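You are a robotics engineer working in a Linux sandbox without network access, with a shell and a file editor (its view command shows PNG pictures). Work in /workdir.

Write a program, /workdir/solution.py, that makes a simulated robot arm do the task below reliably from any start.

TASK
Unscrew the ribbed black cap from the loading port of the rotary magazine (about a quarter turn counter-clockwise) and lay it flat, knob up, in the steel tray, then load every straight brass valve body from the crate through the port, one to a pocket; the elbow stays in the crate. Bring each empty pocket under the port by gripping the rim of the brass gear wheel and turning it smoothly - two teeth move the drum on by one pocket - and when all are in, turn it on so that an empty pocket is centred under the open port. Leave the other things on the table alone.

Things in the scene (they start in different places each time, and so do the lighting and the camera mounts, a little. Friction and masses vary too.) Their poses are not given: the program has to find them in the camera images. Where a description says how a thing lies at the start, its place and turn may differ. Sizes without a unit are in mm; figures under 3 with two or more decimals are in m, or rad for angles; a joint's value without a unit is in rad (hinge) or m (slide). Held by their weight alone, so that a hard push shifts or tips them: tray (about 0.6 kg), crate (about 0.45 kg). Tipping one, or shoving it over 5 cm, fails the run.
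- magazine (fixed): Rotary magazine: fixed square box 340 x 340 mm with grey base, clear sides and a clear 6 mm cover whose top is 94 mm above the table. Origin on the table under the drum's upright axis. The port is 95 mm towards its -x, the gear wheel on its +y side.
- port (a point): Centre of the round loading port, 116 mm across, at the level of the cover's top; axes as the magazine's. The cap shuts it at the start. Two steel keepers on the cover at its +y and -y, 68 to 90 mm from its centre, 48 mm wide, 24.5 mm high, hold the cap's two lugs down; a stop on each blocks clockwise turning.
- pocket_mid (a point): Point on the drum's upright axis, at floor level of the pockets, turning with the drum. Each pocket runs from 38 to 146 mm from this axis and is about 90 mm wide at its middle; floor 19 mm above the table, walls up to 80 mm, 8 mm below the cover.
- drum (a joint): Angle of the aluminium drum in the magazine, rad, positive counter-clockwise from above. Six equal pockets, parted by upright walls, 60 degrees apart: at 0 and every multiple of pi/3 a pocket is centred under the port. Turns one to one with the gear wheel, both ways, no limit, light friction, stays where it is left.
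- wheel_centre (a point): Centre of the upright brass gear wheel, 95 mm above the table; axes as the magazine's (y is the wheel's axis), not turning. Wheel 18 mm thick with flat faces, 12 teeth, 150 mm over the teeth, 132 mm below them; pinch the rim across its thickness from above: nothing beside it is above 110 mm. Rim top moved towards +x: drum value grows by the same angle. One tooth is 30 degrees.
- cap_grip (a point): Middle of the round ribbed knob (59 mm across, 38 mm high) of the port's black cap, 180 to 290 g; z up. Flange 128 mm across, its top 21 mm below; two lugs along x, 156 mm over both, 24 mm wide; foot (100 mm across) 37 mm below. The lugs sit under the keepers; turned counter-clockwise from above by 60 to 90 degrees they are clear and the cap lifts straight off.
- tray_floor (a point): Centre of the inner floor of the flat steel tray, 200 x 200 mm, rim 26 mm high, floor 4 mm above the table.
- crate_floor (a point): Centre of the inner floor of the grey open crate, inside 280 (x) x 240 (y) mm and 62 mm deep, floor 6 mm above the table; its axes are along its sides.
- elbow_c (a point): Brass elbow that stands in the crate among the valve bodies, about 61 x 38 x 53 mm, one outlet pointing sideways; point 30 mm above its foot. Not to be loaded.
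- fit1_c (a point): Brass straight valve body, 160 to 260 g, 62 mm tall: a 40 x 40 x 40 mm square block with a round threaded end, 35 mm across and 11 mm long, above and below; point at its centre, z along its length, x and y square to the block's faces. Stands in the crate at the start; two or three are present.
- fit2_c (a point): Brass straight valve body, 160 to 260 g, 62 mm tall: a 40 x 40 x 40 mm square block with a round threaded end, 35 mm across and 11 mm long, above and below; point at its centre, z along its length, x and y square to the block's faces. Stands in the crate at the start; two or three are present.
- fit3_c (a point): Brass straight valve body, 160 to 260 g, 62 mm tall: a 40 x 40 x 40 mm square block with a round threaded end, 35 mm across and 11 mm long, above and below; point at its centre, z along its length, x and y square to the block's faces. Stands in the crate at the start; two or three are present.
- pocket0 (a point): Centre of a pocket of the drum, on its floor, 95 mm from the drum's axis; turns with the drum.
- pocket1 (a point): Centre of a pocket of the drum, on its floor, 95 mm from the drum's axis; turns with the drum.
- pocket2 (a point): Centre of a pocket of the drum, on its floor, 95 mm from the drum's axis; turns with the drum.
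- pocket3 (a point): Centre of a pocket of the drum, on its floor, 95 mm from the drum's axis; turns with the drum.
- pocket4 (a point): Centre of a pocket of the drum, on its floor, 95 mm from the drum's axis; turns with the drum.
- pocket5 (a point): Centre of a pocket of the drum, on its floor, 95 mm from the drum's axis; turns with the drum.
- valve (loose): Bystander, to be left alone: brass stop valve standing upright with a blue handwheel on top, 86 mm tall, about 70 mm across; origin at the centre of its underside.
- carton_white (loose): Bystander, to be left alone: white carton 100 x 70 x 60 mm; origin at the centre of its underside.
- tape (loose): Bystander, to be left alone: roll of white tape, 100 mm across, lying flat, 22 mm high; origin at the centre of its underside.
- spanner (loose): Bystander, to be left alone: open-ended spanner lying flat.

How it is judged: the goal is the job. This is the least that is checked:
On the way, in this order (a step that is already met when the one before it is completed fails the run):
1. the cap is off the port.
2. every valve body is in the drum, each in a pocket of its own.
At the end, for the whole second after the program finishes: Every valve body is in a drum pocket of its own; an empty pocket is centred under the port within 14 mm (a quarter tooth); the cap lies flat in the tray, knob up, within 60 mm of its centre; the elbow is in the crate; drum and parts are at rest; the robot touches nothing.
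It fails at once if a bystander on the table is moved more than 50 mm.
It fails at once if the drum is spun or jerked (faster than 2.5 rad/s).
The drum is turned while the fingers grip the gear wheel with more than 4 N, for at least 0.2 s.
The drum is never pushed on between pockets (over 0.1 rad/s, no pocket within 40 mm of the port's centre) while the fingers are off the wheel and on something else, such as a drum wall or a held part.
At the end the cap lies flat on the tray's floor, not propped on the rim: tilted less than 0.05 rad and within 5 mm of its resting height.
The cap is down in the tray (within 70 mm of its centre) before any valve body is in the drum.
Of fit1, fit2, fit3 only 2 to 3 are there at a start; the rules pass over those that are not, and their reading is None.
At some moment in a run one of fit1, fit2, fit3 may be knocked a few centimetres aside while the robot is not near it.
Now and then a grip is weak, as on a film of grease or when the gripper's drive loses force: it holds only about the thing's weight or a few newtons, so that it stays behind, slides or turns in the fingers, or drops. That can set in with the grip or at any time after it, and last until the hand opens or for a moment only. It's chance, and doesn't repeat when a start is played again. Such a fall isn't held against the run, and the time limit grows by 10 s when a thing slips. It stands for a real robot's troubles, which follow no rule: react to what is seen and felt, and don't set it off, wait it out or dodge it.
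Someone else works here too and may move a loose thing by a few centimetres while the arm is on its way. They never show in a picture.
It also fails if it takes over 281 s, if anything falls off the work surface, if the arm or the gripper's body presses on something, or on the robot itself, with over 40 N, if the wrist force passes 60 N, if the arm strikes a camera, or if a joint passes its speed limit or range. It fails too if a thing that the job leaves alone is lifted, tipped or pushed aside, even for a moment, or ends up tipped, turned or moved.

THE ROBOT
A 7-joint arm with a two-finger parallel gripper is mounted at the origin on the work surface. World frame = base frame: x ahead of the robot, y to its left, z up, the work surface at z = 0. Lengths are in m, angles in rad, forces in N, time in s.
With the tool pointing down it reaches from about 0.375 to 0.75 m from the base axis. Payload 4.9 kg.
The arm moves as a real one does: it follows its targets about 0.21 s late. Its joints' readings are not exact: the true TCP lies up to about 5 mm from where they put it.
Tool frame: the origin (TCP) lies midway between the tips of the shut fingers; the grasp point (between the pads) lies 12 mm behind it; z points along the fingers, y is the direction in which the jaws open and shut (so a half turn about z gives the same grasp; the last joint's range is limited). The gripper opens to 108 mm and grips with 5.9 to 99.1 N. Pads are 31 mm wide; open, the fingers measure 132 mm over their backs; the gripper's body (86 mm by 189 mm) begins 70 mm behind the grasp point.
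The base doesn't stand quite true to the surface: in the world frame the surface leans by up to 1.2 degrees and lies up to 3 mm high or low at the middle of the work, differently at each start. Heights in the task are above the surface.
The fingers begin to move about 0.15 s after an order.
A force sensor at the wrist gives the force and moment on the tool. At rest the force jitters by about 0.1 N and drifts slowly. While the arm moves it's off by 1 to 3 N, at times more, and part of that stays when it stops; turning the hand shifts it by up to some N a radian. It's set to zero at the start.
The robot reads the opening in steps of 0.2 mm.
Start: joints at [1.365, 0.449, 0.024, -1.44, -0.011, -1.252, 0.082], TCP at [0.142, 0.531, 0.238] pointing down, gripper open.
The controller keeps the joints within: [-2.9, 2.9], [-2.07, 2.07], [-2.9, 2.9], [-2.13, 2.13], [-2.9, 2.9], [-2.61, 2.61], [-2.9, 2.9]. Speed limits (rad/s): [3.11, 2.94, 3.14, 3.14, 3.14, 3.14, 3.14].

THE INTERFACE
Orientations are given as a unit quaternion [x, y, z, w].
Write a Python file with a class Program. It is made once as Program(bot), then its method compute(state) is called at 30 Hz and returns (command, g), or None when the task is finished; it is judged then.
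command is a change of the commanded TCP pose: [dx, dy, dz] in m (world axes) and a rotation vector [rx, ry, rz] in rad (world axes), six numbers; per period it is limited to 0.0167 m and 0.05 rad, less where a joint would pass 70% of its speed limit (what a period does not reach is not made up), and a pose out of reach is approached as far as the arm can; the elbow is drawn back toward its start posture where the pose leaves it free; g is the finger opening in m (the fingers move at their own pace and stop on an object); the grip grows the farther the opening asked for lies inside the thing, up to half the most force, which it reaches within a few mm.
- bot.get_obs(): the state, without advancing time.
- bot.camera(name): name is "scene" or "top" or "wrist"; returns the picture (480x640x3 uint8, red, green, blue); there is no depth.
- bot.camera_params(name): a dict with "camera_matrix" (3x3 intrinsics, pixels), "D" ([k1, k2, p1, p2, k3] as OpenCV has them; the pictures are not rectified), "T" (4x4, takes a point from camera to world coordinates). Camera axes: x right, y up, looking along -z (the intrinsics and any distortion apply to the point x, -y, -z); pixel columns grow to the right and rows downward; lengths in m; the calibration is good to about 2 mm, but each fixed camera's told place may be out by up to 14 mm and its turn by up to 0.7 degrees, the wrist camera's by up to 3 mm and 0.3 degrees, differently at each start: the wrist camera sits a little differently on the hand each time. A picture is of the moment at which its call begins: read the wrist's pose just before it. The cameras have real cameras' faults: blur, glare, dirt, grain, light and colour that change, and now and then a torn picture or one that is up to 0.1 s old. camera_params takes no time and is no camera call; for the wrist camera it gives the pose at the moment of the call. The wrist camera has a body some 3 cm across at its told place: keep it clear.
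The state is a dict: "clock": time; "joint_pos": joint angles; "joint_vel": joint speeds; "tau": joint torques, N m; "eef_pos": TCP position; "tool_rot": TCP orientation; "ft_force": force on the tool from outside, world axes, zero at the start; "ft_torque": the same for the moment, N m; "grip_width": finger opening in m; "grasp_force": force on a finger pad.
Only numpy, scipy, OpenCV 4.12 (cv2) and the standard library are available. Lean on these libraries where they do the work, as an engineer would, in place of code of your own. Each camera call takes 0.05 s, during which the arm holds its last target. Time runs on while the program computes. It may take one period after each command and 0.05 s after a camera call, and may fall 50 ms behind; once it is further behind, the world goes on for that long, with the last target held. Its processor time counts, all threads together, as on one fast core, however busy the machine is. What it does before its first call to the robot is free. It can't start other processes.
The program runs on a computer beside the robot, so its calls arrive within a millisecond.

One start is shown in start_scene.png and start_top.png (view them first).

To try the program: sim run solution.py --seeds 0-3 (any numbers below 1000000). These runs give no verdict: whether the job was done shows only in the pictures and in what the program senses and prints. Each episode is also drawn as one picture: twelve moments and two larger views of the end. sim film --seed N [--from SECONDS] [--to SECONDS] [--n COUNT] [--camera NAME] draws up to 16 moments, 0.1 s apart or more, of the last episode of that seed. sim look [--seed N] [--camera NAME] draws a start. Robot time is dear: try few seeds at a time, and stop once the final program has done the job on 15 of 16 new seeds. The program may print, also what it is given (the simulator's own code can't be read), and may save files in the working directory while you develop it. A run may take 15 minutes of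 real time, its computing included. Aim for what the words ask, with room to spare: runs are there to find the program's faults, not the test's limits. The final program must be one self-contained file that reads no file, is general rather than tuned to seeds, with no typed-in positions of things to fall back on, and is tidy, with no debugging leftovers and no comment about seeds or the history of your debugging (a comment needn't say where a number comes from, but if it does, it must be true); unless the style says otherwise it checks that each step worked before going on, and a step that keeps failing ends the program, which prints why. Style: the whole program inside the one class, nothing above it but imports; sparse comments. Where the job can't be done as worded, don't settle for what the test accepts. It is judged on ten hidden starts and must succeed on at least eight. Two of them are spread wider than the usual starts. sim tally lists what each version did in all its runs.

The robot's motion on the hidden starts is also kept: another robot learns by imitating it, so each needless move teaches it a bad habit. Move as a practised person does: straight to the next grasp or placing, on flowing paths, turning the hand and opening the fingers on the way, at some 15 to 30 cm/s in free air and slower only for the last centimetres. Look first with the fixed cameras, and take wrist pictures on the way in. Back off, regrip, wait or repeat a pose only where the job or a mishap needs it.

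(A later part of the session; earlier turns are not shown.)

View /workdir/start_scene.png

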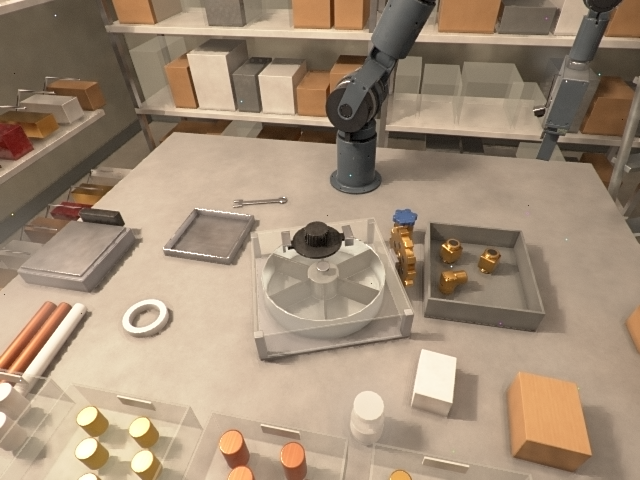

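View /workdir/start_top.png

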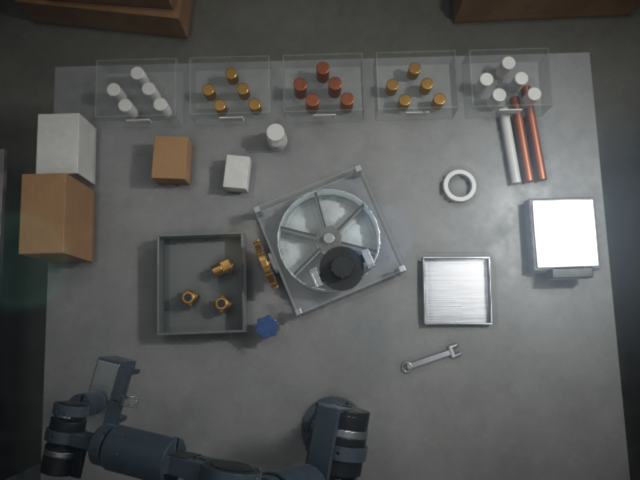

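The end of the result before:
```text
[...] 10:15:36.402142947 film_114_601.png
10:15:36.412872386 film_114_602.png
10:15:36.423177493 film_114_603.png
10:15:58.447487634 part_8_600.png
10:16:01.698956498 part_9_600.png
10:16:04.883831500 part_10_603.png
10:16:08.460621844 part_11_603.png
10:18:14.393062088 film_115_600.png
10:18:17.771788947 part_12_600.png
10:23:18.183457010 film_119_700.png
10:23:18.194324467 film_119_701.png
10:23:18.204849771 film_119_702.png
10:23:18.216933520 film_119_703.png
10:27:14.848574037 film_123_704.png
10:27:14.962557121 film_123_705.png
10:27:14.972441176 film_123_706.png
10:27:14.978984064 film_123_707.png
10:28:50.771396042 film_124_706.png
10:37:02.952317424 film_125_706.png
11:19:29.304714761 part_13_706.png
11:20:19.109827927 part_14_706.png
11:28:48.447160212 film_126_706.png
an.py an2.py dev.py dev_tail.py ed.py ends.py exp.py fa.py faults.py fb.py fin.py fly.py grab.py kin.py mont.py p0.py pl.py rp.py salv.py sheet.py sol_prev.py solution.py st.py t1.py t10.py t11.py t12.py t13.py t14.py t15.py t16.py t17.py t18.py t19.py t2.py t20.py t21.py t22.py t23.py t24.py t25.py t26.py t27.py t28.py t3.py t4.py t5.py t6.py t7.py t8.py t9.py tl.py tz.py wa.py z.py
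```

```bash
cd /workdir && P=$(pgrep -f "^timeout 300 sim run solution.py --seeds 804-807"); echo $P; kill -9 $P; sleep 1; pgrep -af door.py; for s in 800 801; do timeout 20 sim film --seed $s --n 4 2>&1 | cut -c1-200; done; cat fin.py
```

```text
622
picture: /workdir/pics/part_15_800.png
picture: /workdir/pics/part_16_801.png
import sys,glob,cv2,numpy as np,os
rows=[]
for s in sys.argv[1:]:
    f=max(glob.glob('pics/film_*_%s.png'%s),key=os.path.getmtime);im=cv2.imread(f)
    top=im[675+110:675+330,600+130:600+530].astype(float);top=np.uint8(np.clip(top/np.median(top)*120,0,255))
    top=cv2.resize(top,None,fx=2,fy=2,interpolation=2);wr=cv2.resize(im[675:675+300,:600],(880,440),interpolation=2)
    r=np.hstack([top,wr]);cv2.putText(r,s,(5,30),0,1,(0,255,255),2);rows.append(r)
cv2.imwrite('m.png',np.vstack(rows))
```

```bash
cd /workdir && for s in 802 803; do timeout 20 sim film --seed $s --n 4 2>&1 | cut -c1-200; done; python3 -c "
import cv2,glob,numpy as np
ims=[cv2.imread(f) for f in sorted(glob.glob('pics/part_*_80[0-3].png'))]
print([i.shape for i in ims])
w=1600
cv2.imwrite('m1.png',np.vstack([cv2.resize(i,(w,int(i.shape[0]*w/i.shape[1]))) for i in ims]))"
```

View /workdir/m1.png

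```text
picture: /workdir/pics/part_17_802.png
picture: /workdir/pics/part_18_803.png
[(900, 1200, 3), (900, 1200, 3), (900, 1200, 3), (900, 1200, 3)]
```

```text
read_image /workdir/m1.png failed: ret.returncode=1, ret.stderr=b'convert: the picture is 1600x4800 pixels; each side may be at most 4096\n'
```

```bash
cd /workdir && python3 -c "
import cv2,glob,numpy as np
ims=[cv2.imread(f) for f in sorted(glob.glob('pics/part_*_80[0-3].png'))]
cv2.imwrite('m1.png',np.vstack([np.hstack(ims[:2]),np.hstack(ims[2:])]))"
```

View /workdir/m1.png

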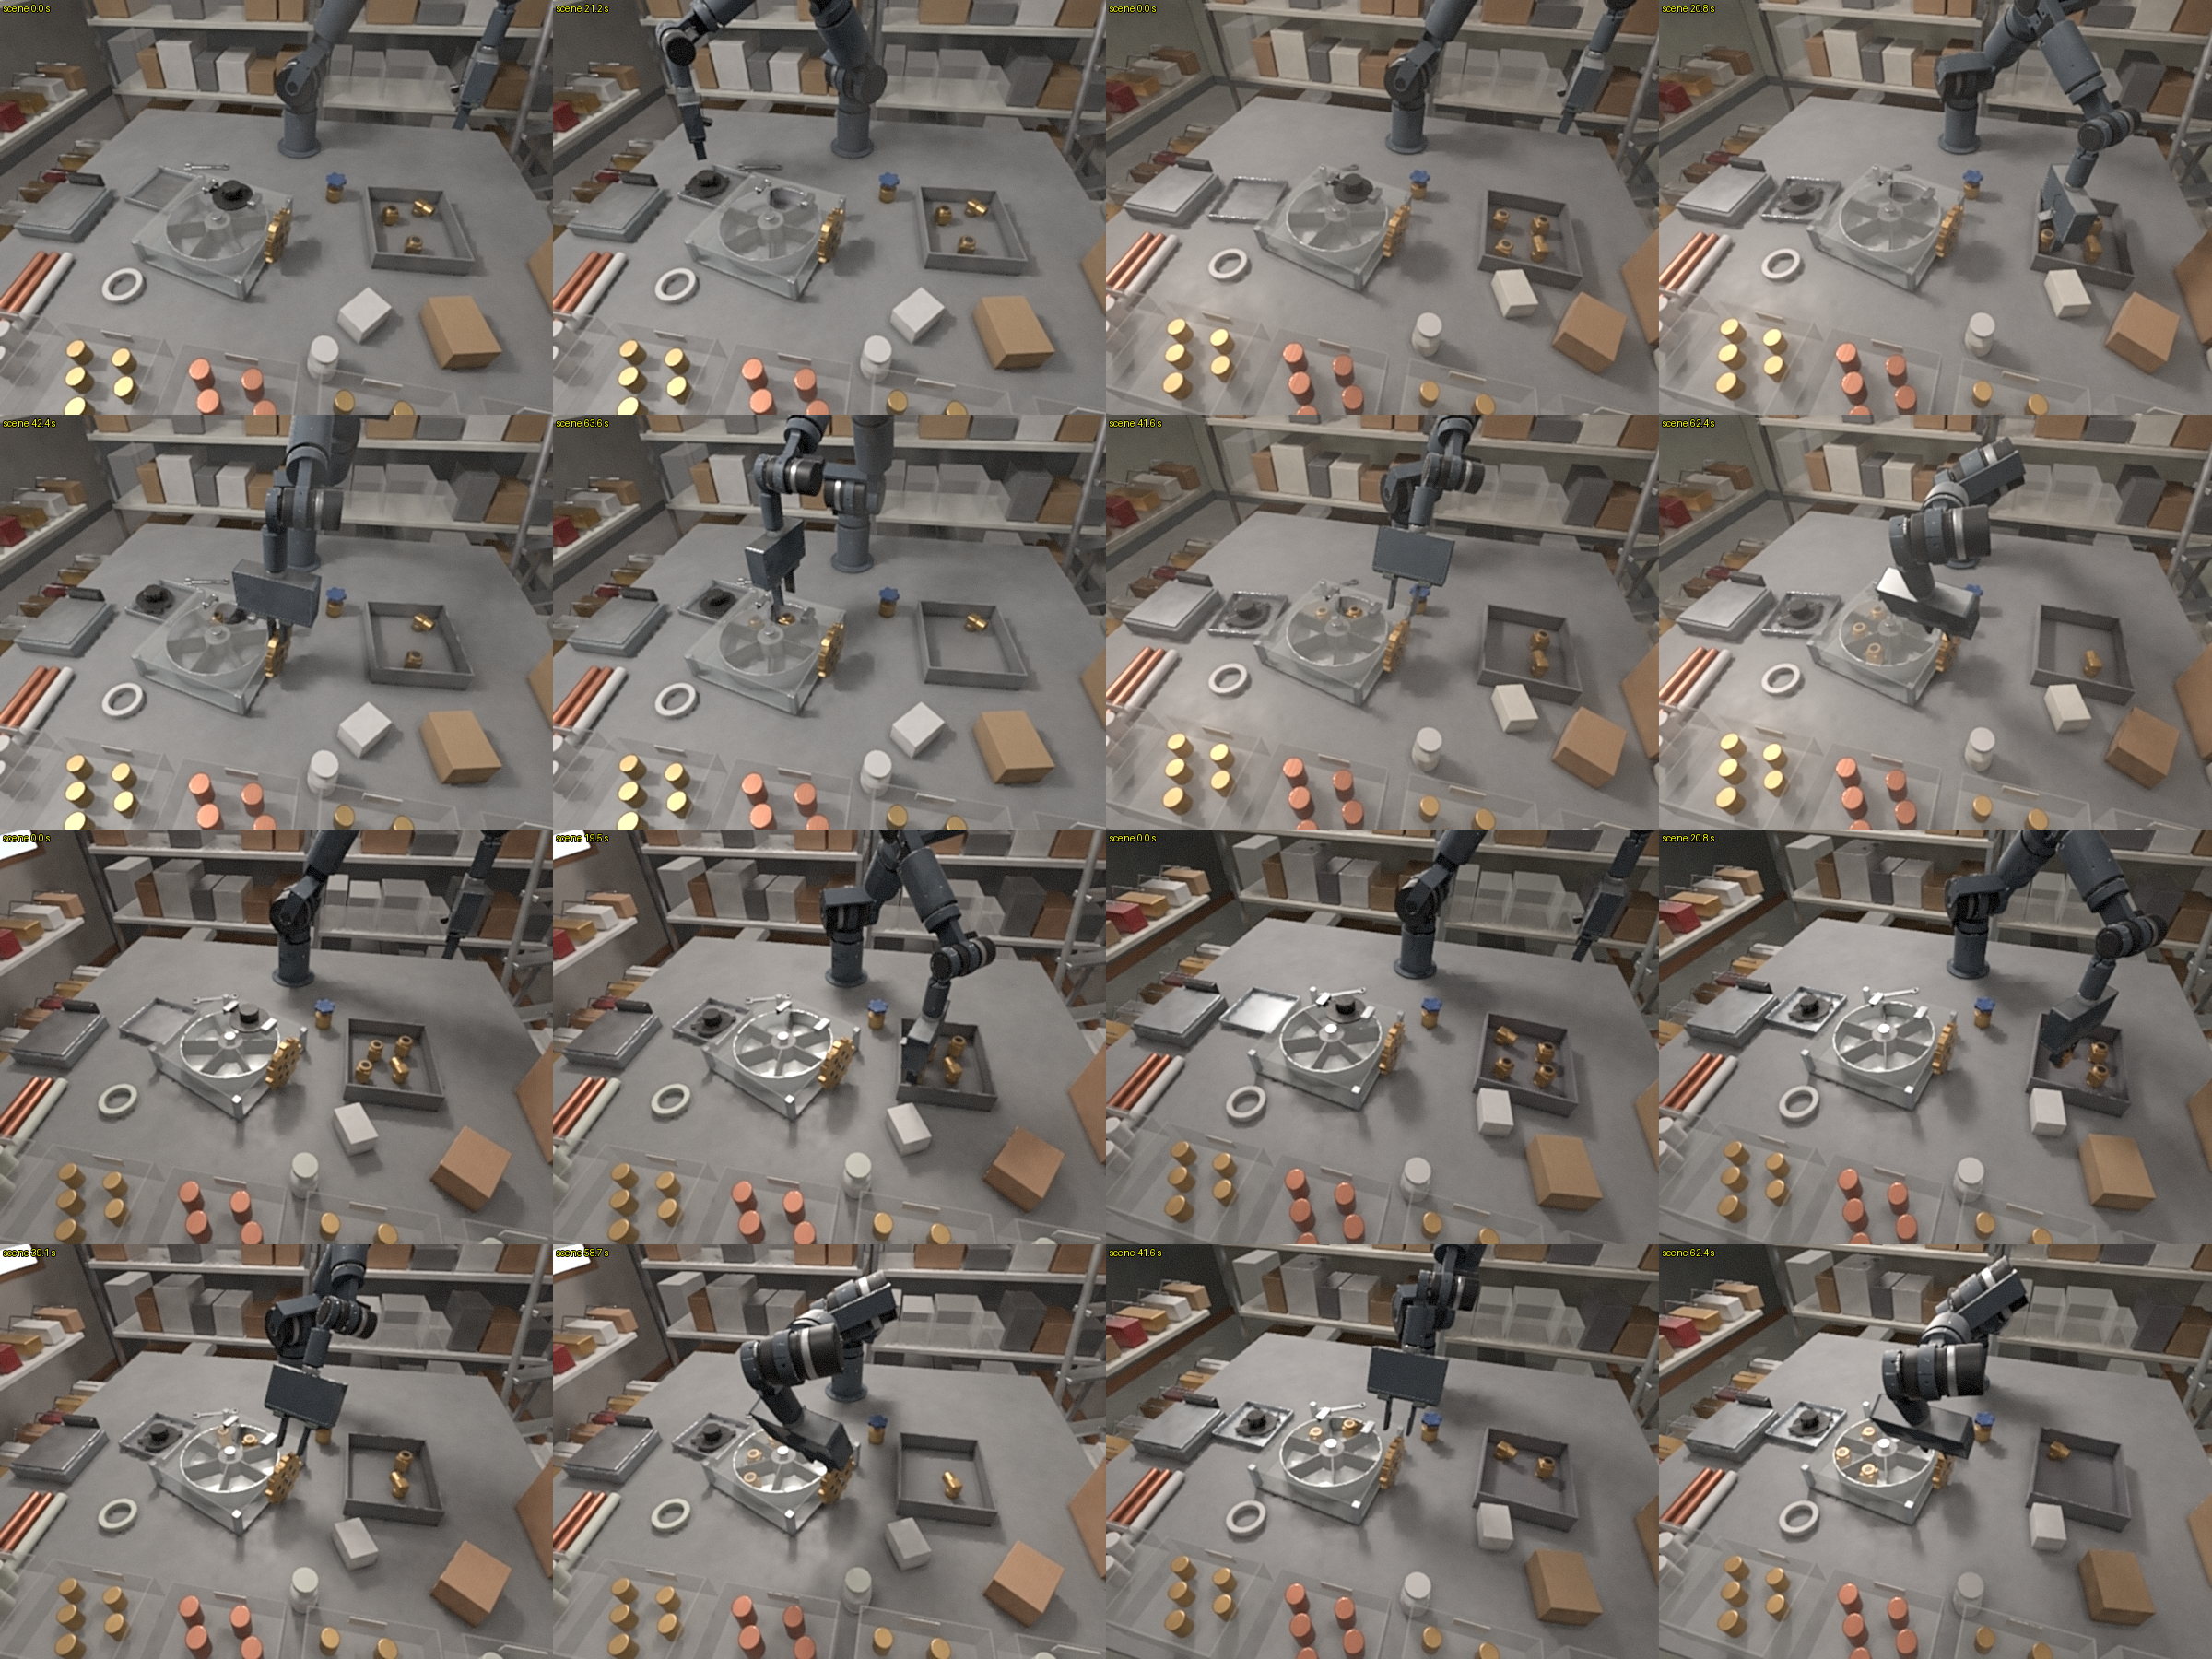

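```bash
cd /workdir && for a in "801 61.5" "802 57.8" "803 61.5"; do set -- $a; timeout 20 sim film --seed $1 --from $2 --n 2 --camera top | cut -c1-100; done; timeout 40 sim film --seed 800 --from 6 --n 16 | cut -c1-100; python3 -c "
import cv2,glob,os,numpy as np
L=lambda s:cv2.imread(max(glob.glob('pics/part_*_%d.png'%s),key=os.path.getmtime))
ims=[L(s) for s in (801,802,803)];print([i.shape for i in ims])
cv2.imwrite('m1.png',np.vstack([cv2.resize(i,None,fx=1.4,fy=1.4,interpolation=2) for i in ims]));cv2.imwrite('m2.png',L(800))"
```

View /workdir/m1.png

View /workdir/m2.png

```text
picture: /workdir/pics/part_19_801.png
picture: /workdir/pics/part_20_802.png
picture: /workdir/pics/part_21_803.png
picture: /workdir/pics/part_22_800.png
[(450, 1200, 3), (450, 1200, 3), (450, 1200, 3)]
```

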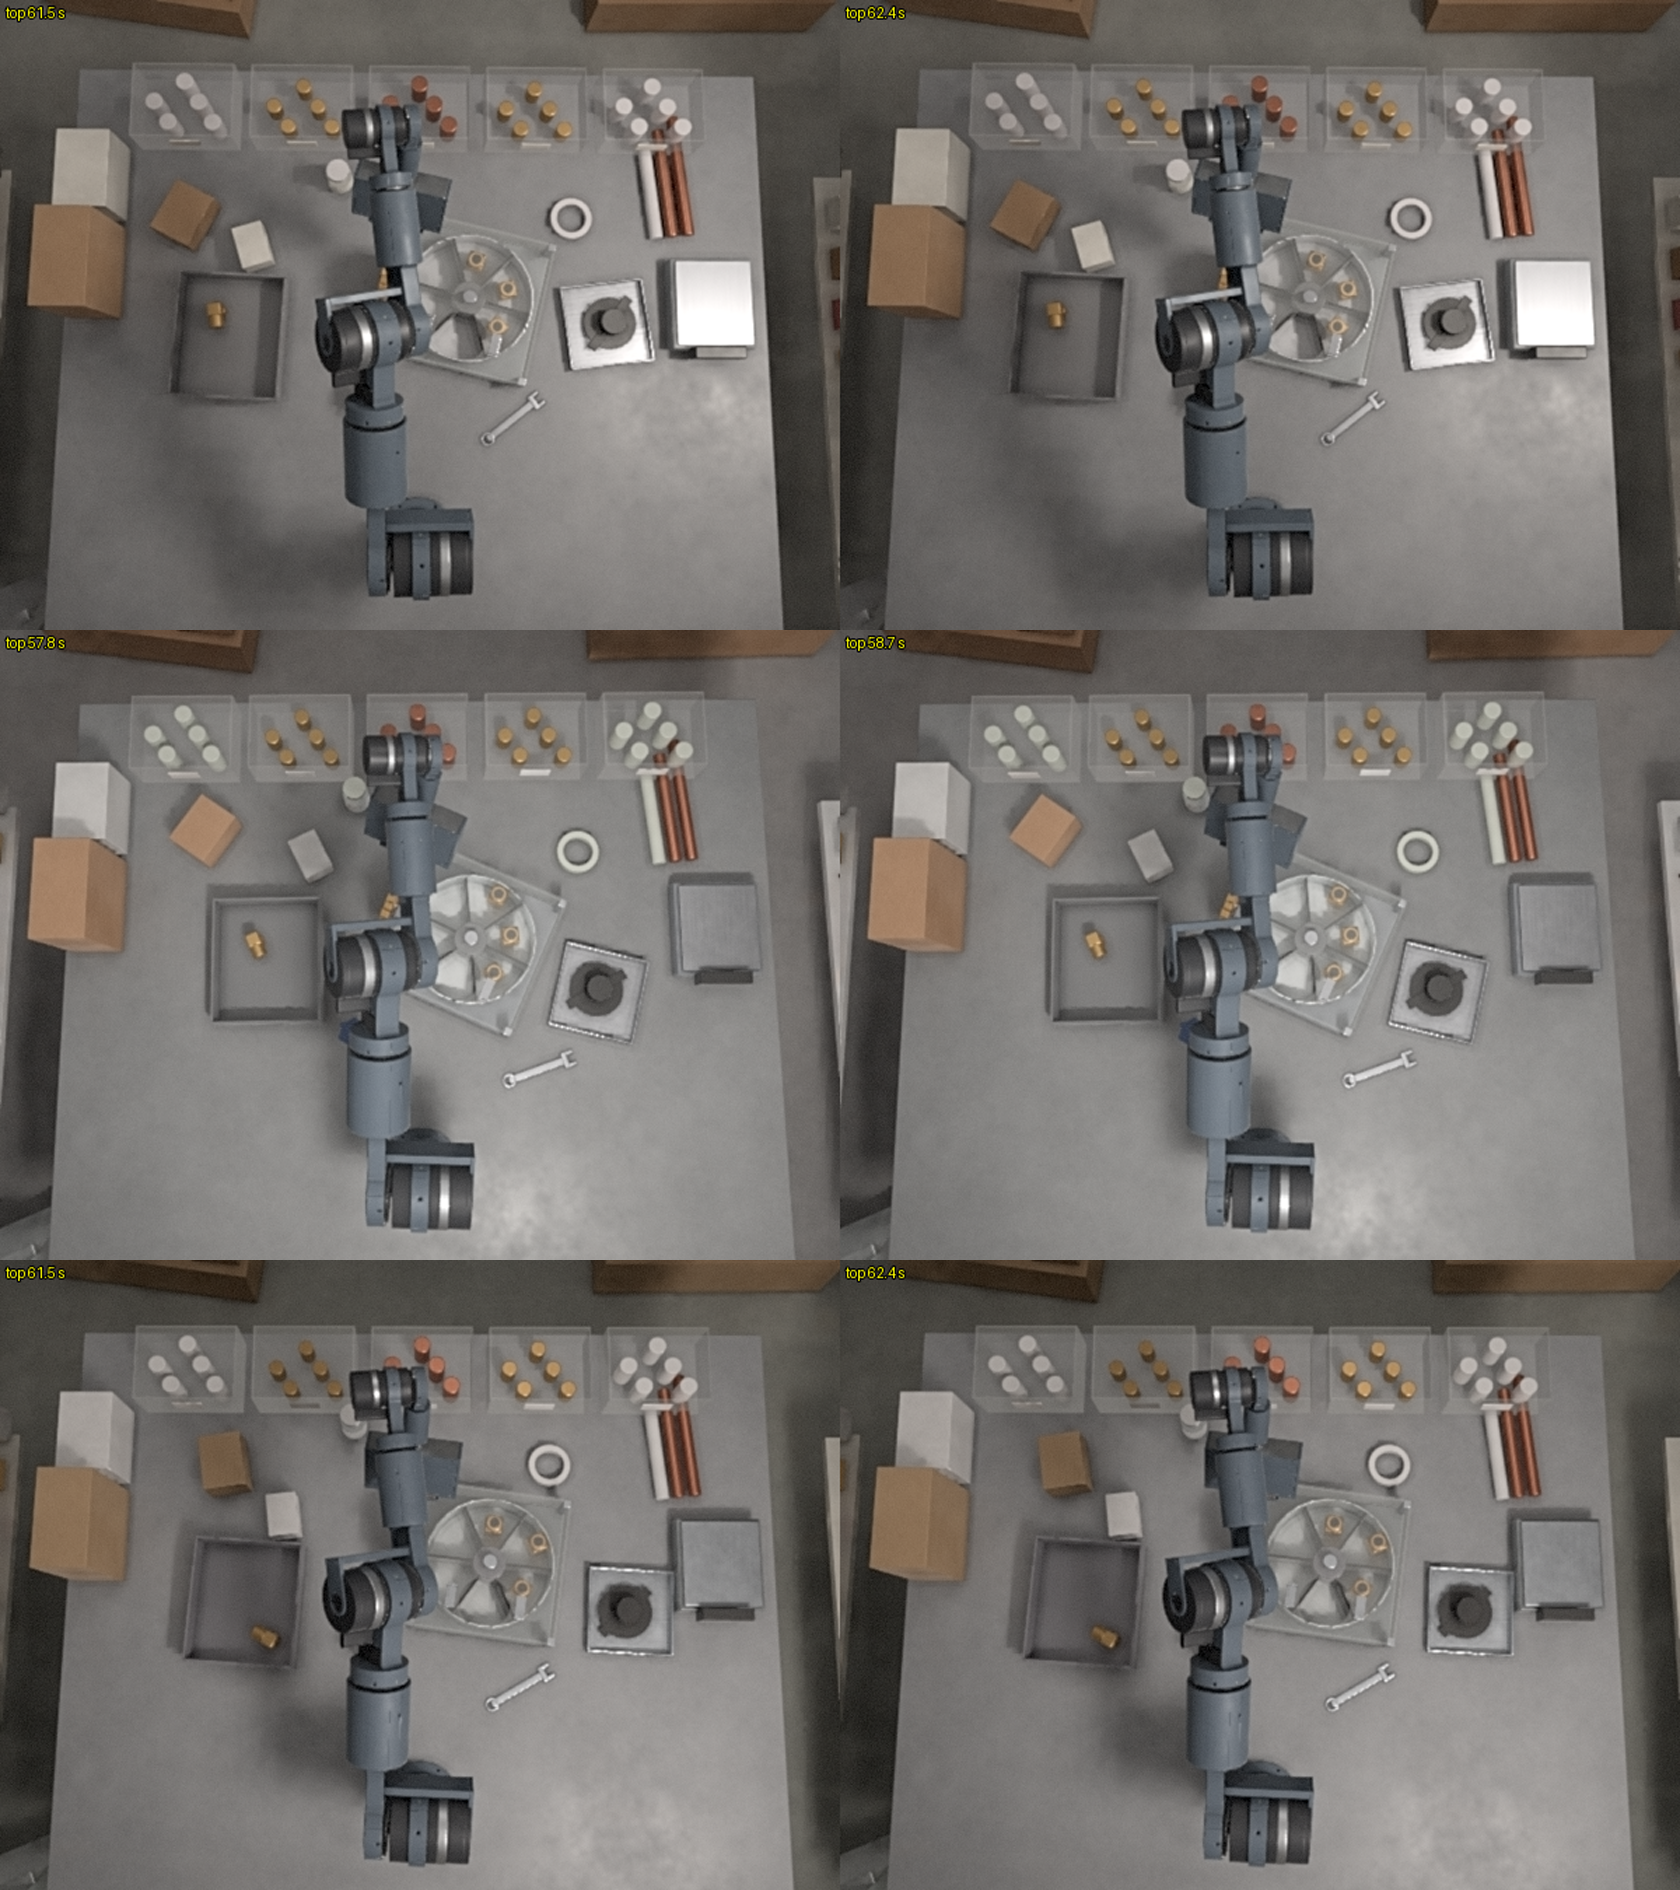

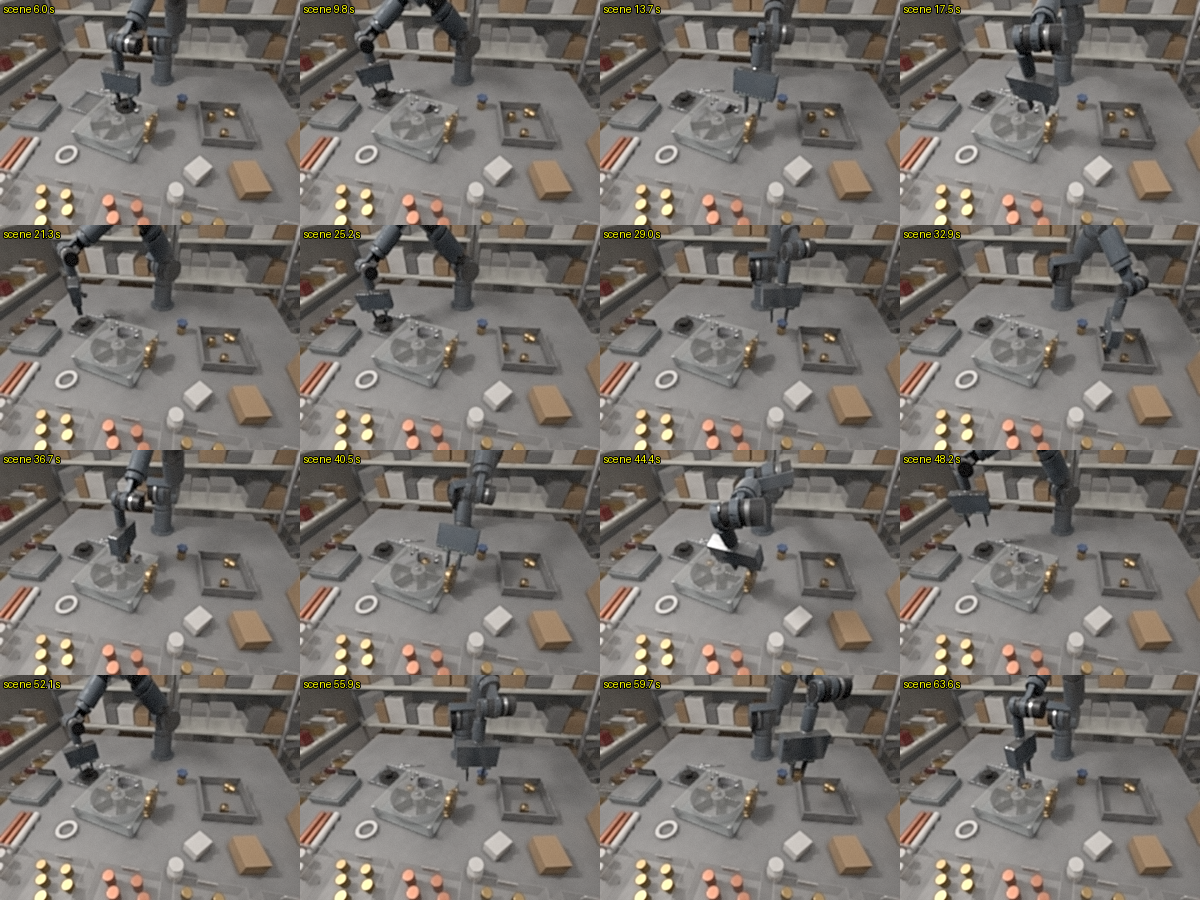

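```bash
cd /workdir && grep -n "tray" solution.py | cut -c1-150; sed -n '/def run/,$p' solution.py | head -90; sed -n '/def cap_in_tray/,/^    def [a-z_]*(/p;/def stow_cap/,/^    def [a-z_]*(/p' solution.py; grep -n "def " solution.py | grep -i cap; timeout 20 sim film --seed 800 --from 0 --to 58 --n 5 --camera top; cp $(ls -t pics/part_*_800.png | head -1) m2.png
```

View /workdir/m2.png

```bash
cd /workdir && cat src/5_job.py | tail -120; python3 - <<'E'
import re
s=open('solution.py').read()
for m in re.finditer(r'    def (\w+)\(.*?(?=\n    def |\n    @|\Z)',s,re.S):
    if 'tray' in m.group(1) or 'cap' in m.group(1): print(m.group(0))
E
```

```text
28:        self.magazine = self.tray = self.crate = self.cap = self.stop_valve = self.tray_offset = None
109:        self.tray_rim = rectangle(0.102, 0.102, 0.026, 0, 20)
110:        self.tray_edges = np.vstack([self.tray_rim, rectangle(0.102, 0.102, 0.002, 0, 16)])
503:        for pose, hx, hy, top in ((self.crate, 0.1425, 0.1225, 0.068), (self.tray, 0.102, 0.102, 0.026)):
605:            astray = np.abs(self.wanted_shift - self.shift) / np.repeat([0.006, 0.12], 3)
606:            hold = down.at > 0 and hover < above + 0.015 < hover + 0.05 and (not sure or astray.max() > 1)
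710:        self.tray, found = find(self.tray_rim, middle, half, np.arange(-0.78, 0.79, 0.06),
713:            raise LookupError("tray")
740:        if self.find_tray(top):
741:            pose, score, found = self.fit_tray(scene)
743:                self.tray_offset = pose - self.tray
763:            for thing in (self.crate, self.tray, self.cap, self.stop_valve, *(part.pose for part in self.parts)):
819:    def watch_tray(self):
820:        """Follows the tray from above and, once the arm hides it there, from the side."""
821:        if np.linalg.norm(self.hand[:2] - self.tray[:2]) > 0.15 or self.tray_offset is None:
822:            return self.find_tray(self.look("top"))
826:        pose, score, found = self.fit_tray(view)
827:        move = (pose - self.tray_offset - self.tray)[:2]
831:            self.tray[:2] += move * (1 - 0.01 / np.linalg.norm(move))
834:    def fit_tray(self, view):
835:        pose, score = self.search(view, self.tray_edges, self.tray, 0.07, self.tray[2],
836:                                  self.tray[3] + np.arange(-3, 4) * 0.07, step=0.005)
837:        pose, found = self.fit_edges([view], self.tray_edges, pose, [0.01, 0.01, 0, 0.05, 0, 0])
840:    def find_tray(self, view):
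841:        pose, score, found = self.fit_tray(view)
844:            self.tray = pose
847:    def cap_in_tray(self, view):
848:        """Whether the cap, lugs and all, lies inside the tray's rim."""
849:        self.find_tray(view)
850:        pose, score = self.search(view, self.cap_edges, self.tray, 0.08, self.tray[2] + 0.041, [0], step=0.003)
857:            along = np.abs([np.cos(lugs - self.tray[3]), np.sin(lugs - self.tray[3])])
859:        return bool(np.all(np.abs(self.to_local(self.tray, pose[:3])[:2]) + reach < 0.1))
1044:        if self.cap_in_place or np.linalg.norm(self.hand[:2] - self.tray[:2]) < 0.3:
1046:        self.cap_in_place = any(self.cap_in_tray(self.look("top")) for _ in range(3))
1057:        raise RuntimeError("cannot get the cap into the tray")
1066:                self.cap_in_place = np.linalg.norm(self.cap[4:]) < 0.1 and self.cap[2] < 0.07 and self.cap_in_tray(view)
1119:        # With its lugs toward the tray's corners the cap has the most room.
1120:        diagonal = self.tray[3] + np.pi / 4 + self.target[3] - lugs
1121:        yaw = self.nearest_yaw(diagonal, np.pi / 2, self.magazine[3] + 0.7, self.tray)
1126:            return np.r_[self.tray[:2], self.tray[2] + 0.016 + depth, yaw, 0, 0], self.opening
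1128:        result = yield from self.travel(aim, 0.05, self.watch_tray, snag=0.008)
1131:        if result != "touched" or np.linalg.norm(self.hand[:2] - self.tray[:2]) > 0.02:
    def cap_in_tray(self, view):
        """Whether the cap, lugs and all, lies inside the tray's rim."""
        self.find_tray(view)
        pose, score = self.search(view, self.cap_edges, self.tray, 0.08, self.tray[2] + 0.041, [0], step=0.003)
        pose, found = self.fit_edges([view], self.cap_edges, pose, [0.01, 0.01, 0, 0, 0, 0])
        if found < 0.35:
            return False
        self.cap, lugs = pose, self.lug_angle(view, pose)
        reach = 0.078
        if lugs is not None:
            along = np.abs([np.cos(lugs - self.tray[3]), np.sin(lugs - self.tray[3])])
            reach = np.maximum(0.064, 0.078 * along + 0.012 * along[::-1])
        return bool(np.all(np.abs(self.to_local(self.tray, pose[:3])[:2]) + reach < 0.1))

    def find_cap(self, view, near):
398:    def lug_angle(self, view, cap):
847:    def cap_in_tray(self, view):
861:    def find_cap(self, view, near):
885:    def cap_darkness(self, views, pose):
890:    def watch_cap(self):
1042:    def cap_in_doubt(self):
1049:    def move_cap(self):
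1059:    def look_for_cap(self, place):
1070:    def take_cap(self):
1116:    def lay_cap(self):
picture: /workdir/pics/part_23_800.png
```

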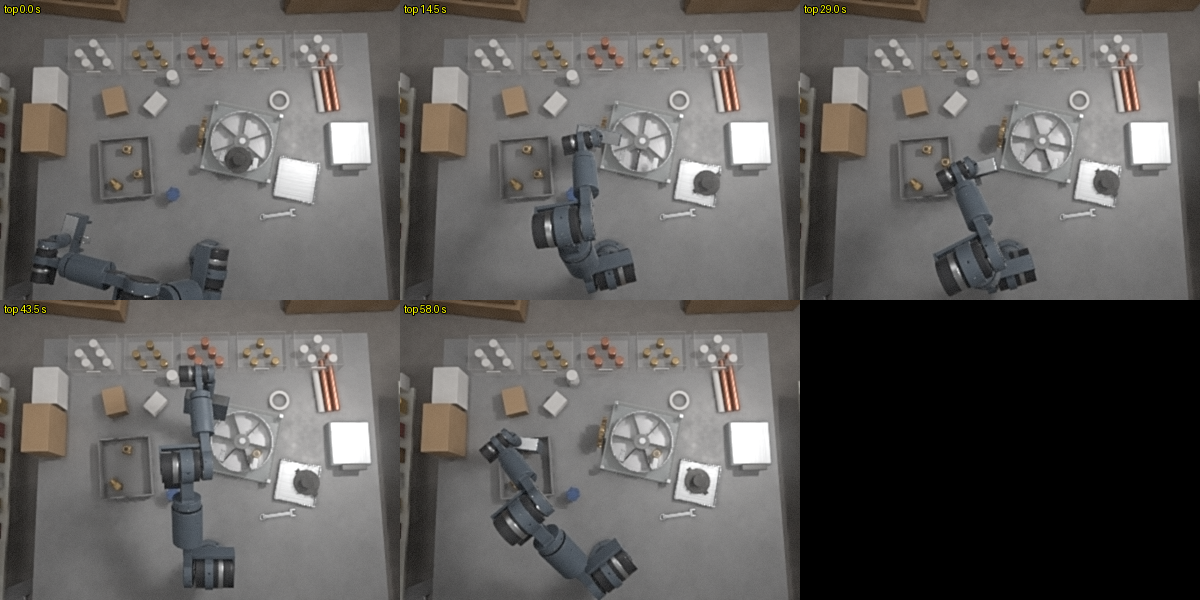

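```text
        points, top, ways = self.hand_points(0.004), part.pose[2] + self.shapes[part.kind][2], []
        hands = np.array([np.r_[part.pose[:2], top, self.nearest_yaw(yaw, np.pi, self.target[3], part.pose), 0, 0]
                          for yaw in part.pose[3] + np.arange(8) * np.pi / 8])
        for heading in part.pose[3] + np.arange(16) * np.pi / 8:
            step = 0.05 * np.array([np.cos(heading), np.sin(heading), 0, 0, 0, 0])
            path = part.pose + np.linspace(0.25, 1, 6)[:, None] * step
            rooms = np.minimum(self.clearance(hands, points, boxes), self.clearance(hands + step, points, boxes))
            spare = min(self.clearance(path, np.zeros((1, 3)), boxes).min() - 0.018,
                        self.clearance(path, outline, boxes).min() + 0.001, rooms.max() - 0.001)
            if spare > 0:
                moved = self.new_part(part.kind, path[-1], 0)
                hand = hands[np.argmax(np.minimum(rooms, 0.006) - 0.001 * np.abs(hands[:, 3] - self.target[3]))]
                ways.append((self.choose_grasp(moved, hand[3], boxes).merit + spare / 4, step, hand))
        if not ways:
            return False
        _, step, hand = max(ways, key=lambda way: way[0])
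        if (yield from self.travel(lambda: (hand + [0, 0, 0.009, 0, 0, 0], 0.004), 0.06)) == "arrived":
            yield from self.pause(0.2)
            rest = self.state["ft_force"].copy()
            if (yield from self.set_down(0.022, 0.008)):
                move = self.start(lambda u: step * self.cruise(u), 2.0, 0.3)
                while self.moves and self.hand[2] > top - 0.016 and np.linalg.norm(self.state["ft_force"] - rest) < 35:
                    move.rate = np.clip((self.state["ft_force"][2] - rest[2]) / 8, 0, 1)
                    self.give_way(rest + [0, 0, 13], np.eye(3)[2:])
                    yield
                part.pose[:2] = self.hand[:2]
        yield from self.look_down_on(part.pose)
        return True

    def put_valve(self, part, grasp):
        self.parts = [other for other in self.parts if other is not part]
        depth = self.shapes[part.kind][2] + grasp.hand[2] + 0.015 * abs(grasp.hand[4])
        turn = self.nearest_yaw(self.magazine[3] + np.pi / 2, np.pi, self.target[3], self.magazine) - self.magazine[3]
        pocket, off_centre = self.pocket_at_port(), self.to_local(grasp.hand, np.zeros(3))[0]

        def aim():
            pose = self.pocket_pose(pocket, 0.019 + depth + 0.008) + [0, 0, 0, turn, 0, 0]
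            return np.r_[self.to_world(pose, [-off_centre / 2, 0, 0]), pose[3:]], self.opening

        for _ in range(3):
            self.load = self.cylinder(0.028, -depth - 0.012, 0)[::2]
            result = yield from self.travel(aim, 0.05, self.watch_magazine)
            part.pose[:2] = self.held_at[:2]
            if result == "arrived":
                yield from self.set_down(0.022)
            if self.over_port(self.hand) and self.hand[2] - self.magazine[2] < 0.095:
                held = self.state["grasp_force"] > 1 and self.state["grip_width"] > 0.03
                yield from self.release(grasp.width + (0.013 if grasp.width < 0.05 else 0.007))
                if not held and not self.pocket_is_full(self.look("wrist")):
                    return False
                self.filled.add(pocket)
                return True
            self.pinch = None
            yield from self.pause(0.15)
            if self.state["grasp_force"] < 1:
                return False
            depth = 0.058 if result == "slipped" else depth
        raise RuntimeError("something is in the way of the valve body")

    def rim_pose(self, angle, tilt):
        """Hand pose that pinches the wheel's rim at an angle from its top."""
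        pad = self.WHEEL + 0.060 * np.array([np.sin(angle), 0, np.cos(angle)])
        tip = self.to_world(self.magazine, pad - self.PAD * np.array([np.sin(tilt), 0, np.cos(tilt)]))
        yaw = self.nearest_yaw(self.magazine[3], np.pi, np.arctan2(self.magazine[1], self.magazine[0]), self.magazine)
        return np.r_[tip, yaw, tilt * np.cos(yaw - self.magazine[3]), 0]

    def easy_tilt(self, angle):
        """Tilt of the hand that follows the wheel as far as the elbow comfortably allows."""
        def strain(tilt):
            stretch = np.linalg.norm(self.to_world(self.rim_pose(angle, tilt), [0, 0, 0.354]) - [0, 0, 0.293])
            return 30 * max(abs(stretch - 0.612) - 0.175, 0) + abs(tilt - angle)
        return min(np.linspace(-0.525, 0.525, 43), key=strain)

    def sweep_needed(self):
        return min((k * self.PITCH - self.drum for k in range(-12, 13) if k % 6 not in self.filled),
                   key=lambda sweep: abs(sweep - 0.1))

    def bring_empty_pocket(self):
        for _ in range(5):
            sweep = self.sweep_needed()
            if abs(sweep) < 0.085:
                return
            angle, tilt = -sweep / 2, self.easy_tilt(-sweep / 2)
            result = yield from self.travel(lambda: (self.rim_pose(angle, tilt), 0.052),
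                                            0.06, self.watch_magazine, 0.035)
            if result == "arrived" and (yield from self.grip(0.018, True)):
                for _ in range(3):
                    sweep = self.sweep_needed()
                    if abs(sweep) < 0.07 or abs(angle + sweep) > 0.8 or self.state["grasp_force"] < 6:
                        break
                    angle, tilt = yield from self.turn_wheel(angle, tilt, sweep)
            yield from self.release(0.042)
        raise RuntimeError("cannot bring an empty pocket under the port")

    def turn_wheel(self, angle, tilt, sweep):
        """Carries the rim through an arc, and reads the drum halfway and at the end in case the pinch slips."""
        self.pinch, lean = 17, self.easy_tilt(angle + sweep) - tilt
        rest, origin = self.state["ft_force"].copy(), self.rim_pose(angle, tilt)
        arc = self.start(lambda u: self.rim_pose(angle + sweep * self.cruise(u), tilt + lean * self.cruise(u)) - origin,
                         0.5 + abs(sweep) / 0.7)
        start, counted, share = self.state["clock"], 0.0, 1.0
        while self.state["clock"] - start < arc.time + 0.2:
            gone = sweep * self.cruise((self.state["clock"] - start - 0.24) / arc.time)
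            axes = np.array([[0, 1, 0], [np.sin(angle + gone), 0, np.cos(angle + gone)]])
            self.give_way(rest, axes @ self.turn(self.magazine).T)
            if not counted and abs(gone) > 0.5:
                counted, share = gone, self.read_drum([self.look("top")], gone)
            yield
        views = [self.look("top"), self.look("scene")]
        self.read_drum(views, sweep - counted, share)
        if abs(self.wrap(self.drum, self.PITCH)) < 0.2 and any(self.pocket_is_full(view) for view in views):
            self.filled.add(self.pocket_at_port())
        return angle + sweep, tilt + lean

    def read_drum(self, views, sweep, share=1.0):
        """Updates the drum's angle after the hand has swept the rim; returns the share of that sweep it followed."""
        seen = self.drum_angle(views, self.magazine)
        turned = sweep * share if seen is None else sweep / 2 + self.wrap(seen - self.drum - sweep / 2, self.PITCH)
        self.drum += turned
        return np.clip(turned / sweep, 0, 1)
    def watch_tray(self):
        """Follows the tray from above and, once the arm hides it there, from the side."""
        if np.linalg.norm(self.hand[:2] - self.tray[:2]) > 0.15 or self.tray_offset is None:
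            return self.find_tray(self.look("top"))
        view = self.look("scene")
        for solid in (self.cylinder(0.078, -0.03, 0.03), self.block(0.043, 0.095, 0.082, 0.170, 0)):
            self.hide(view, self.to_world(self.hand, solid))
        pose, score, found = self.fit_tray(view)
        move = (pose - self.tray_offset - self.tray)[:2]
        moved = found > 0.24 and score > 0.18 and 0.012 < np.linalg.norm(move) < 0.05
        if moved:
            # The half-hidden rim is easily misread, so the first centimetre of a move is not believed.
            self.tray[:2] += move * (1 - 0.01 / np.linalg.norm(move))
        return moved

    def fit_tray(self, view):
        pose, score = self.search(view, self.tray_edges, self.tray, 0.07, self.tray[2],
                                  self.tray[3] + np.arange(-3, 4) * 0.07, step=0.005)
        pose, found = self.fit_edges([view], self.tray_edges, pose, [0.01, 0.01, 0, 0.05, 0, 0])
        return pose, score, found

    def find_tray(self, view):
        pose, score, found = self.fit_tray(view)
        good = found > 0.55 and score > 0.35
        if good:
            self.tray = pose
        return good

    def cap_in_tray(self, view):
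        """Whether the cap, lugs and all, lies inside the tray's rim."""
        self.find_tray(view)
        pose, score = self.search(view, self.cap_edges, self.tray, 0.08, self.tray[2] + 0.041, [0], step=0.003)
        pose, found = self.fit_edges([view], self.cap_edges, pose, [0.01, 0.01, 0, 0, 0, 0])
        if found < 0.35:
            return False
        self.cap, lugs = pose, self.lug_angle(view, pose)
        reach = 0.078
        if lugs is not None:
            along = np.abs([np.cos(lugs - self.tray[3]), np.sin(lugs - self.tray[3])])
            reach = np.maximum(0.064, 0.078 * along + 0.012 * along[::-1])
        return bool(np.all(np.abs(self.to_local(self.tray, pose[:3])[:2]) + reach < 0.1))

    def find_cap(self, view, near):
        """Finds the cap where it has fallen, level or leaning."""
        tilts = [(0, 0)] + [(0.4 * np.cos(a), 0.4 * np.sin(a)) for a in np.arange(6) * np.pi / 3]
        scene, fits = self.look("scene"), []
        for source in (view, scene):
            starts = []
            for z, tilt in itertools.product((0.045, 0.085, 0.135), tilts):
                turn = self.turn(np.r_[0, 0, 0, 0, tilt])
                edges = np.c_[self.cap_edges[:, :3] @ turn.T, self.cap_edges[:, 3:6] @ turn.T, self.cap_edges[:, 6]]
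                pose, score = self.search(source, edges, near, 0.2, self.magazine[2] + z, [0], step=0.005)
                if pose[2] > self.floors(pose)[-1] + 0.025:
                    starts.append((score, np.r_[pose[:4], tilt]))
            for _, pose in sorted(starts, key=lambda start: -start[0])[:6]:
                # The scene camera is aligned well enough to share the fit only at the magazine.
                views = [view, scene] if self.floors(pose)[-1] > self.magazine[2] + 0.05 else [view]
                for _ in range(2):
                    pose, found = self.fit_edges(views, self.cap_edges, pose, [0.01, 0.01, 0.01, 0, 0.15, 0.15])
                found += 0.4 * self.cap_darkness(views, pose) - 0.1 * np.linalg.norm(pose[4:])
                fits.append((found, pose, views))
        found, pose, views = max(fits, key=lambda fit: fit[0], default=(0, None, None))
        if found > 0.7:
            self.cap, self.cap_views = pose, views
        return found > 0.7

    def cap_darkness(self, views, pose):
        """Share of the flange's edge that is darker than what lies just outside it."""
        rings = self.to_world(pose, [self.ring(radius, -0.021, 0, 36)[:, :3] for radius in (0.056, 0.074)])
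        return np.mean([np.diff(self.sample(view.grey, self.project(view, rings)), axis=0) > 0.08 for view in views])

    def watch_cap(self):
        view = self.look("wrist")
        if view.speed > 0.12:
            return False
        pose, found = self.fit_edges([view], self.cap_edges, self.cap, [0.01, 0.01, 0.003, 0, 0.03, 0.03])
        if found > 0.3:
            self.cap_views = self.cap_views[:2] + self.cap_views[2:][-2:] + [view]
            self.cap, _ = self.fit_edges(self.cap_views, self.cap_edges, pose, [0.01, 0.01, 0.02, 0, 0.1, 0.1])
        return found > 0.3

    def cap_in_doubt(self):
        """Checks the cap in the top picture, once the arm is out of the way."""
        if self.cap_in_place or np.linalg.norm(self.hand[:2] - self.tray[:2]) < 0.3:
            return False
        self.cap_in_place = any(self.cap_in_tray(self.look("top")) for _ in range(3))
        return not self.cap_in_place

    def move_cap(self):
        for _ in range(5):
            if self.cap_in_place:
                return
            if (yield from self.take_cap()) and (yield from self.lay_cap()):
                return
            yield from self.release(0.095)
            yield from self.look_for_cap(self.held_at if self.cap is None else self.cap)
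        raise RuntimeError("cannot get the cap into the tray")

    def look_for_cap(self, place):
        print("The cap is not where it should be: looking for it.")
        for turn in (0, 1.5):
            yield from self.look_down_on(place, turn)
            view = self.look("wrist")
            if self.find_cap(view, place):
                self.lugs = self.lug_angle(view, self.cap)
                self.cap_in_place = np.linalg.norm(self.cap[4:]) < 0.1 and self.cap[2] < 0.07 and self.cap_in_tray(view)
                return
        raise RuntimeError("cannot find the cap lying knob up")

    def take_cap(self):
        """Grips the knob and, while the cap is in the port, turns its lugs clear of the keepers."""
        off_seat = self.cap[:3] - self.to_world(self.magazine, self.CAP_SEAT)
        in_port = np.linalg.norm(off_seat / [0.012, 0.012, 0.015]) < 1 and np.linalg.norm(self.cap[4:]) < 0.15
        turned = 0.0 if self.lugs is None else (self.lugs - self.magazine[3] - np.pi / 2 + 0.4) % np.pi - 0.4
        twist = max(1.36 - turned, 0) if in_port and turned < 1.1 else 0.0
        yaw = self.target[3] - twist / 2
        if self.capped:
            yaw = self.nearest_yaw(self.magazine[3], np.pi, yaw, self.cap)

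        def pose_at(yaw):
            if in_port:
                self.cap[2], self.cap[4:] = self.magazine[2] + self.CAP_SEAT[2], 0
            else:
                self.cap[2] = max(self.cap[2], self.floors(self.cap)[-1] + 0.034)
                self.narrows = self.cap[2] - 0.002
            axis = self.turn(self.cap)[:, 2] if np.linalg.norm(self.cap[4:]) > 0.1 else np.array([0, 0, 1.0])
            x, y, z = axis @ self.turn(np.r_[0, 0, 0, yaw, 0, 0])
            rise = 0.002 if in_port else 0.005
            return np.r_[self.cap[:3] + axis * (rise - self.PAD), yaw, np.arctan2(x, z), -np.arcsin(y)]

        opening = 0.088 if in_port else 0.096
        if not in_port:
            yaws = [self.nearest_yaw(yaw + turn, np.pi, yaw, self.cap) for turn in np.arange(12) * np.pi / 12]
            poses = np.array([pose_at(option) for option in yaws])
            rooms = self.clearance(poses, self.hand_points(opening), self.obstacles(self.cap))
            if rooms.max() < 0.002:
                raise RuntimeError("there is no room to grip the cap where it has fallen")
            yaw = yaws[np.argmax(np.minimum(rooms, 0.015) - 0.002 * np.abs(np.array(yaws) - yaw))]
        watch = self.watch_magazine if self.capped else self.watch_cap
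        result = yield from self.travel(lambda: (pose_at(yaw), opening), 0.1, watch, 0.04)
        self.capped, self.narrows = False, None
        if result != "arrived" or not (yield from self.grip(0.0585, in_port)):
            return False
        rest = self.state["ft_force"].copy()
        move = self.start(lambda u: np.array([0, 0, 0, twist * self.cruise(u), 0, 0]), 0.01 + 1.5 * np.sqrt(twist))
        while move.at < move.time:
            if np.linalg.norm(self.state["ft_force"] - rest) > 30 or abs(self.state["ft_torque"][2]) > 3:
                self.halt(self.hand)
                return False
            self.give_way(rest, np.eye(3))
            self.pinch = self.LIGHT_PINCH if move.time - move.at < 0.15 else None
            yield
        self.lugs = self.magazine[3] + np.pi / 2 + turned + twist if in_port else self.lugs
        return self.state["grip_width"] > 0.054

    def lay_cap(self):
        depth = 0.037 + self.target[2] - self.cap[2]
        lugs = self.target[3] if self.lugs is None else self.lugs
        # With its lugs toward the tray's corners the cap has the most room.
        diagonal = self.tray[3] + np.pi / 4 + self.target[3] - lugs
        yaw = self.nearest_yaw(diagonal, np.pi / 2, self.magazine[3] + 0.7, self.tray)
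        self.load = np.vstack([self.ring(0.078, 0.01 - depth, 0, 16), self.ring(0.05, -depth - 0.005, 0, 12)])[:, :3]
        self.cap = None

        def aim():
            return np.r_[self.tray[:2], self.tray[2] + 0.016 + depth, yaw, 0, 0], self.opening

        result = yield from self.travel(aim, 0.05, self.watch_tray, snag=0.008)
        if result == "arrived":
            result = "touched" if (yield from self.set_down(0.035)) else "slipped"
        if result != "touched" or np.linalg.norm(self.hand[:2] - self.tray[:2]) > 0.02:
            return False
        self.cap = self.hand * [1, 1, 1, 0, 0, 0] + [0, 0, 0.037 - depth, 0, 0, 0]
        yield from self.release(0.082)
        return True
```

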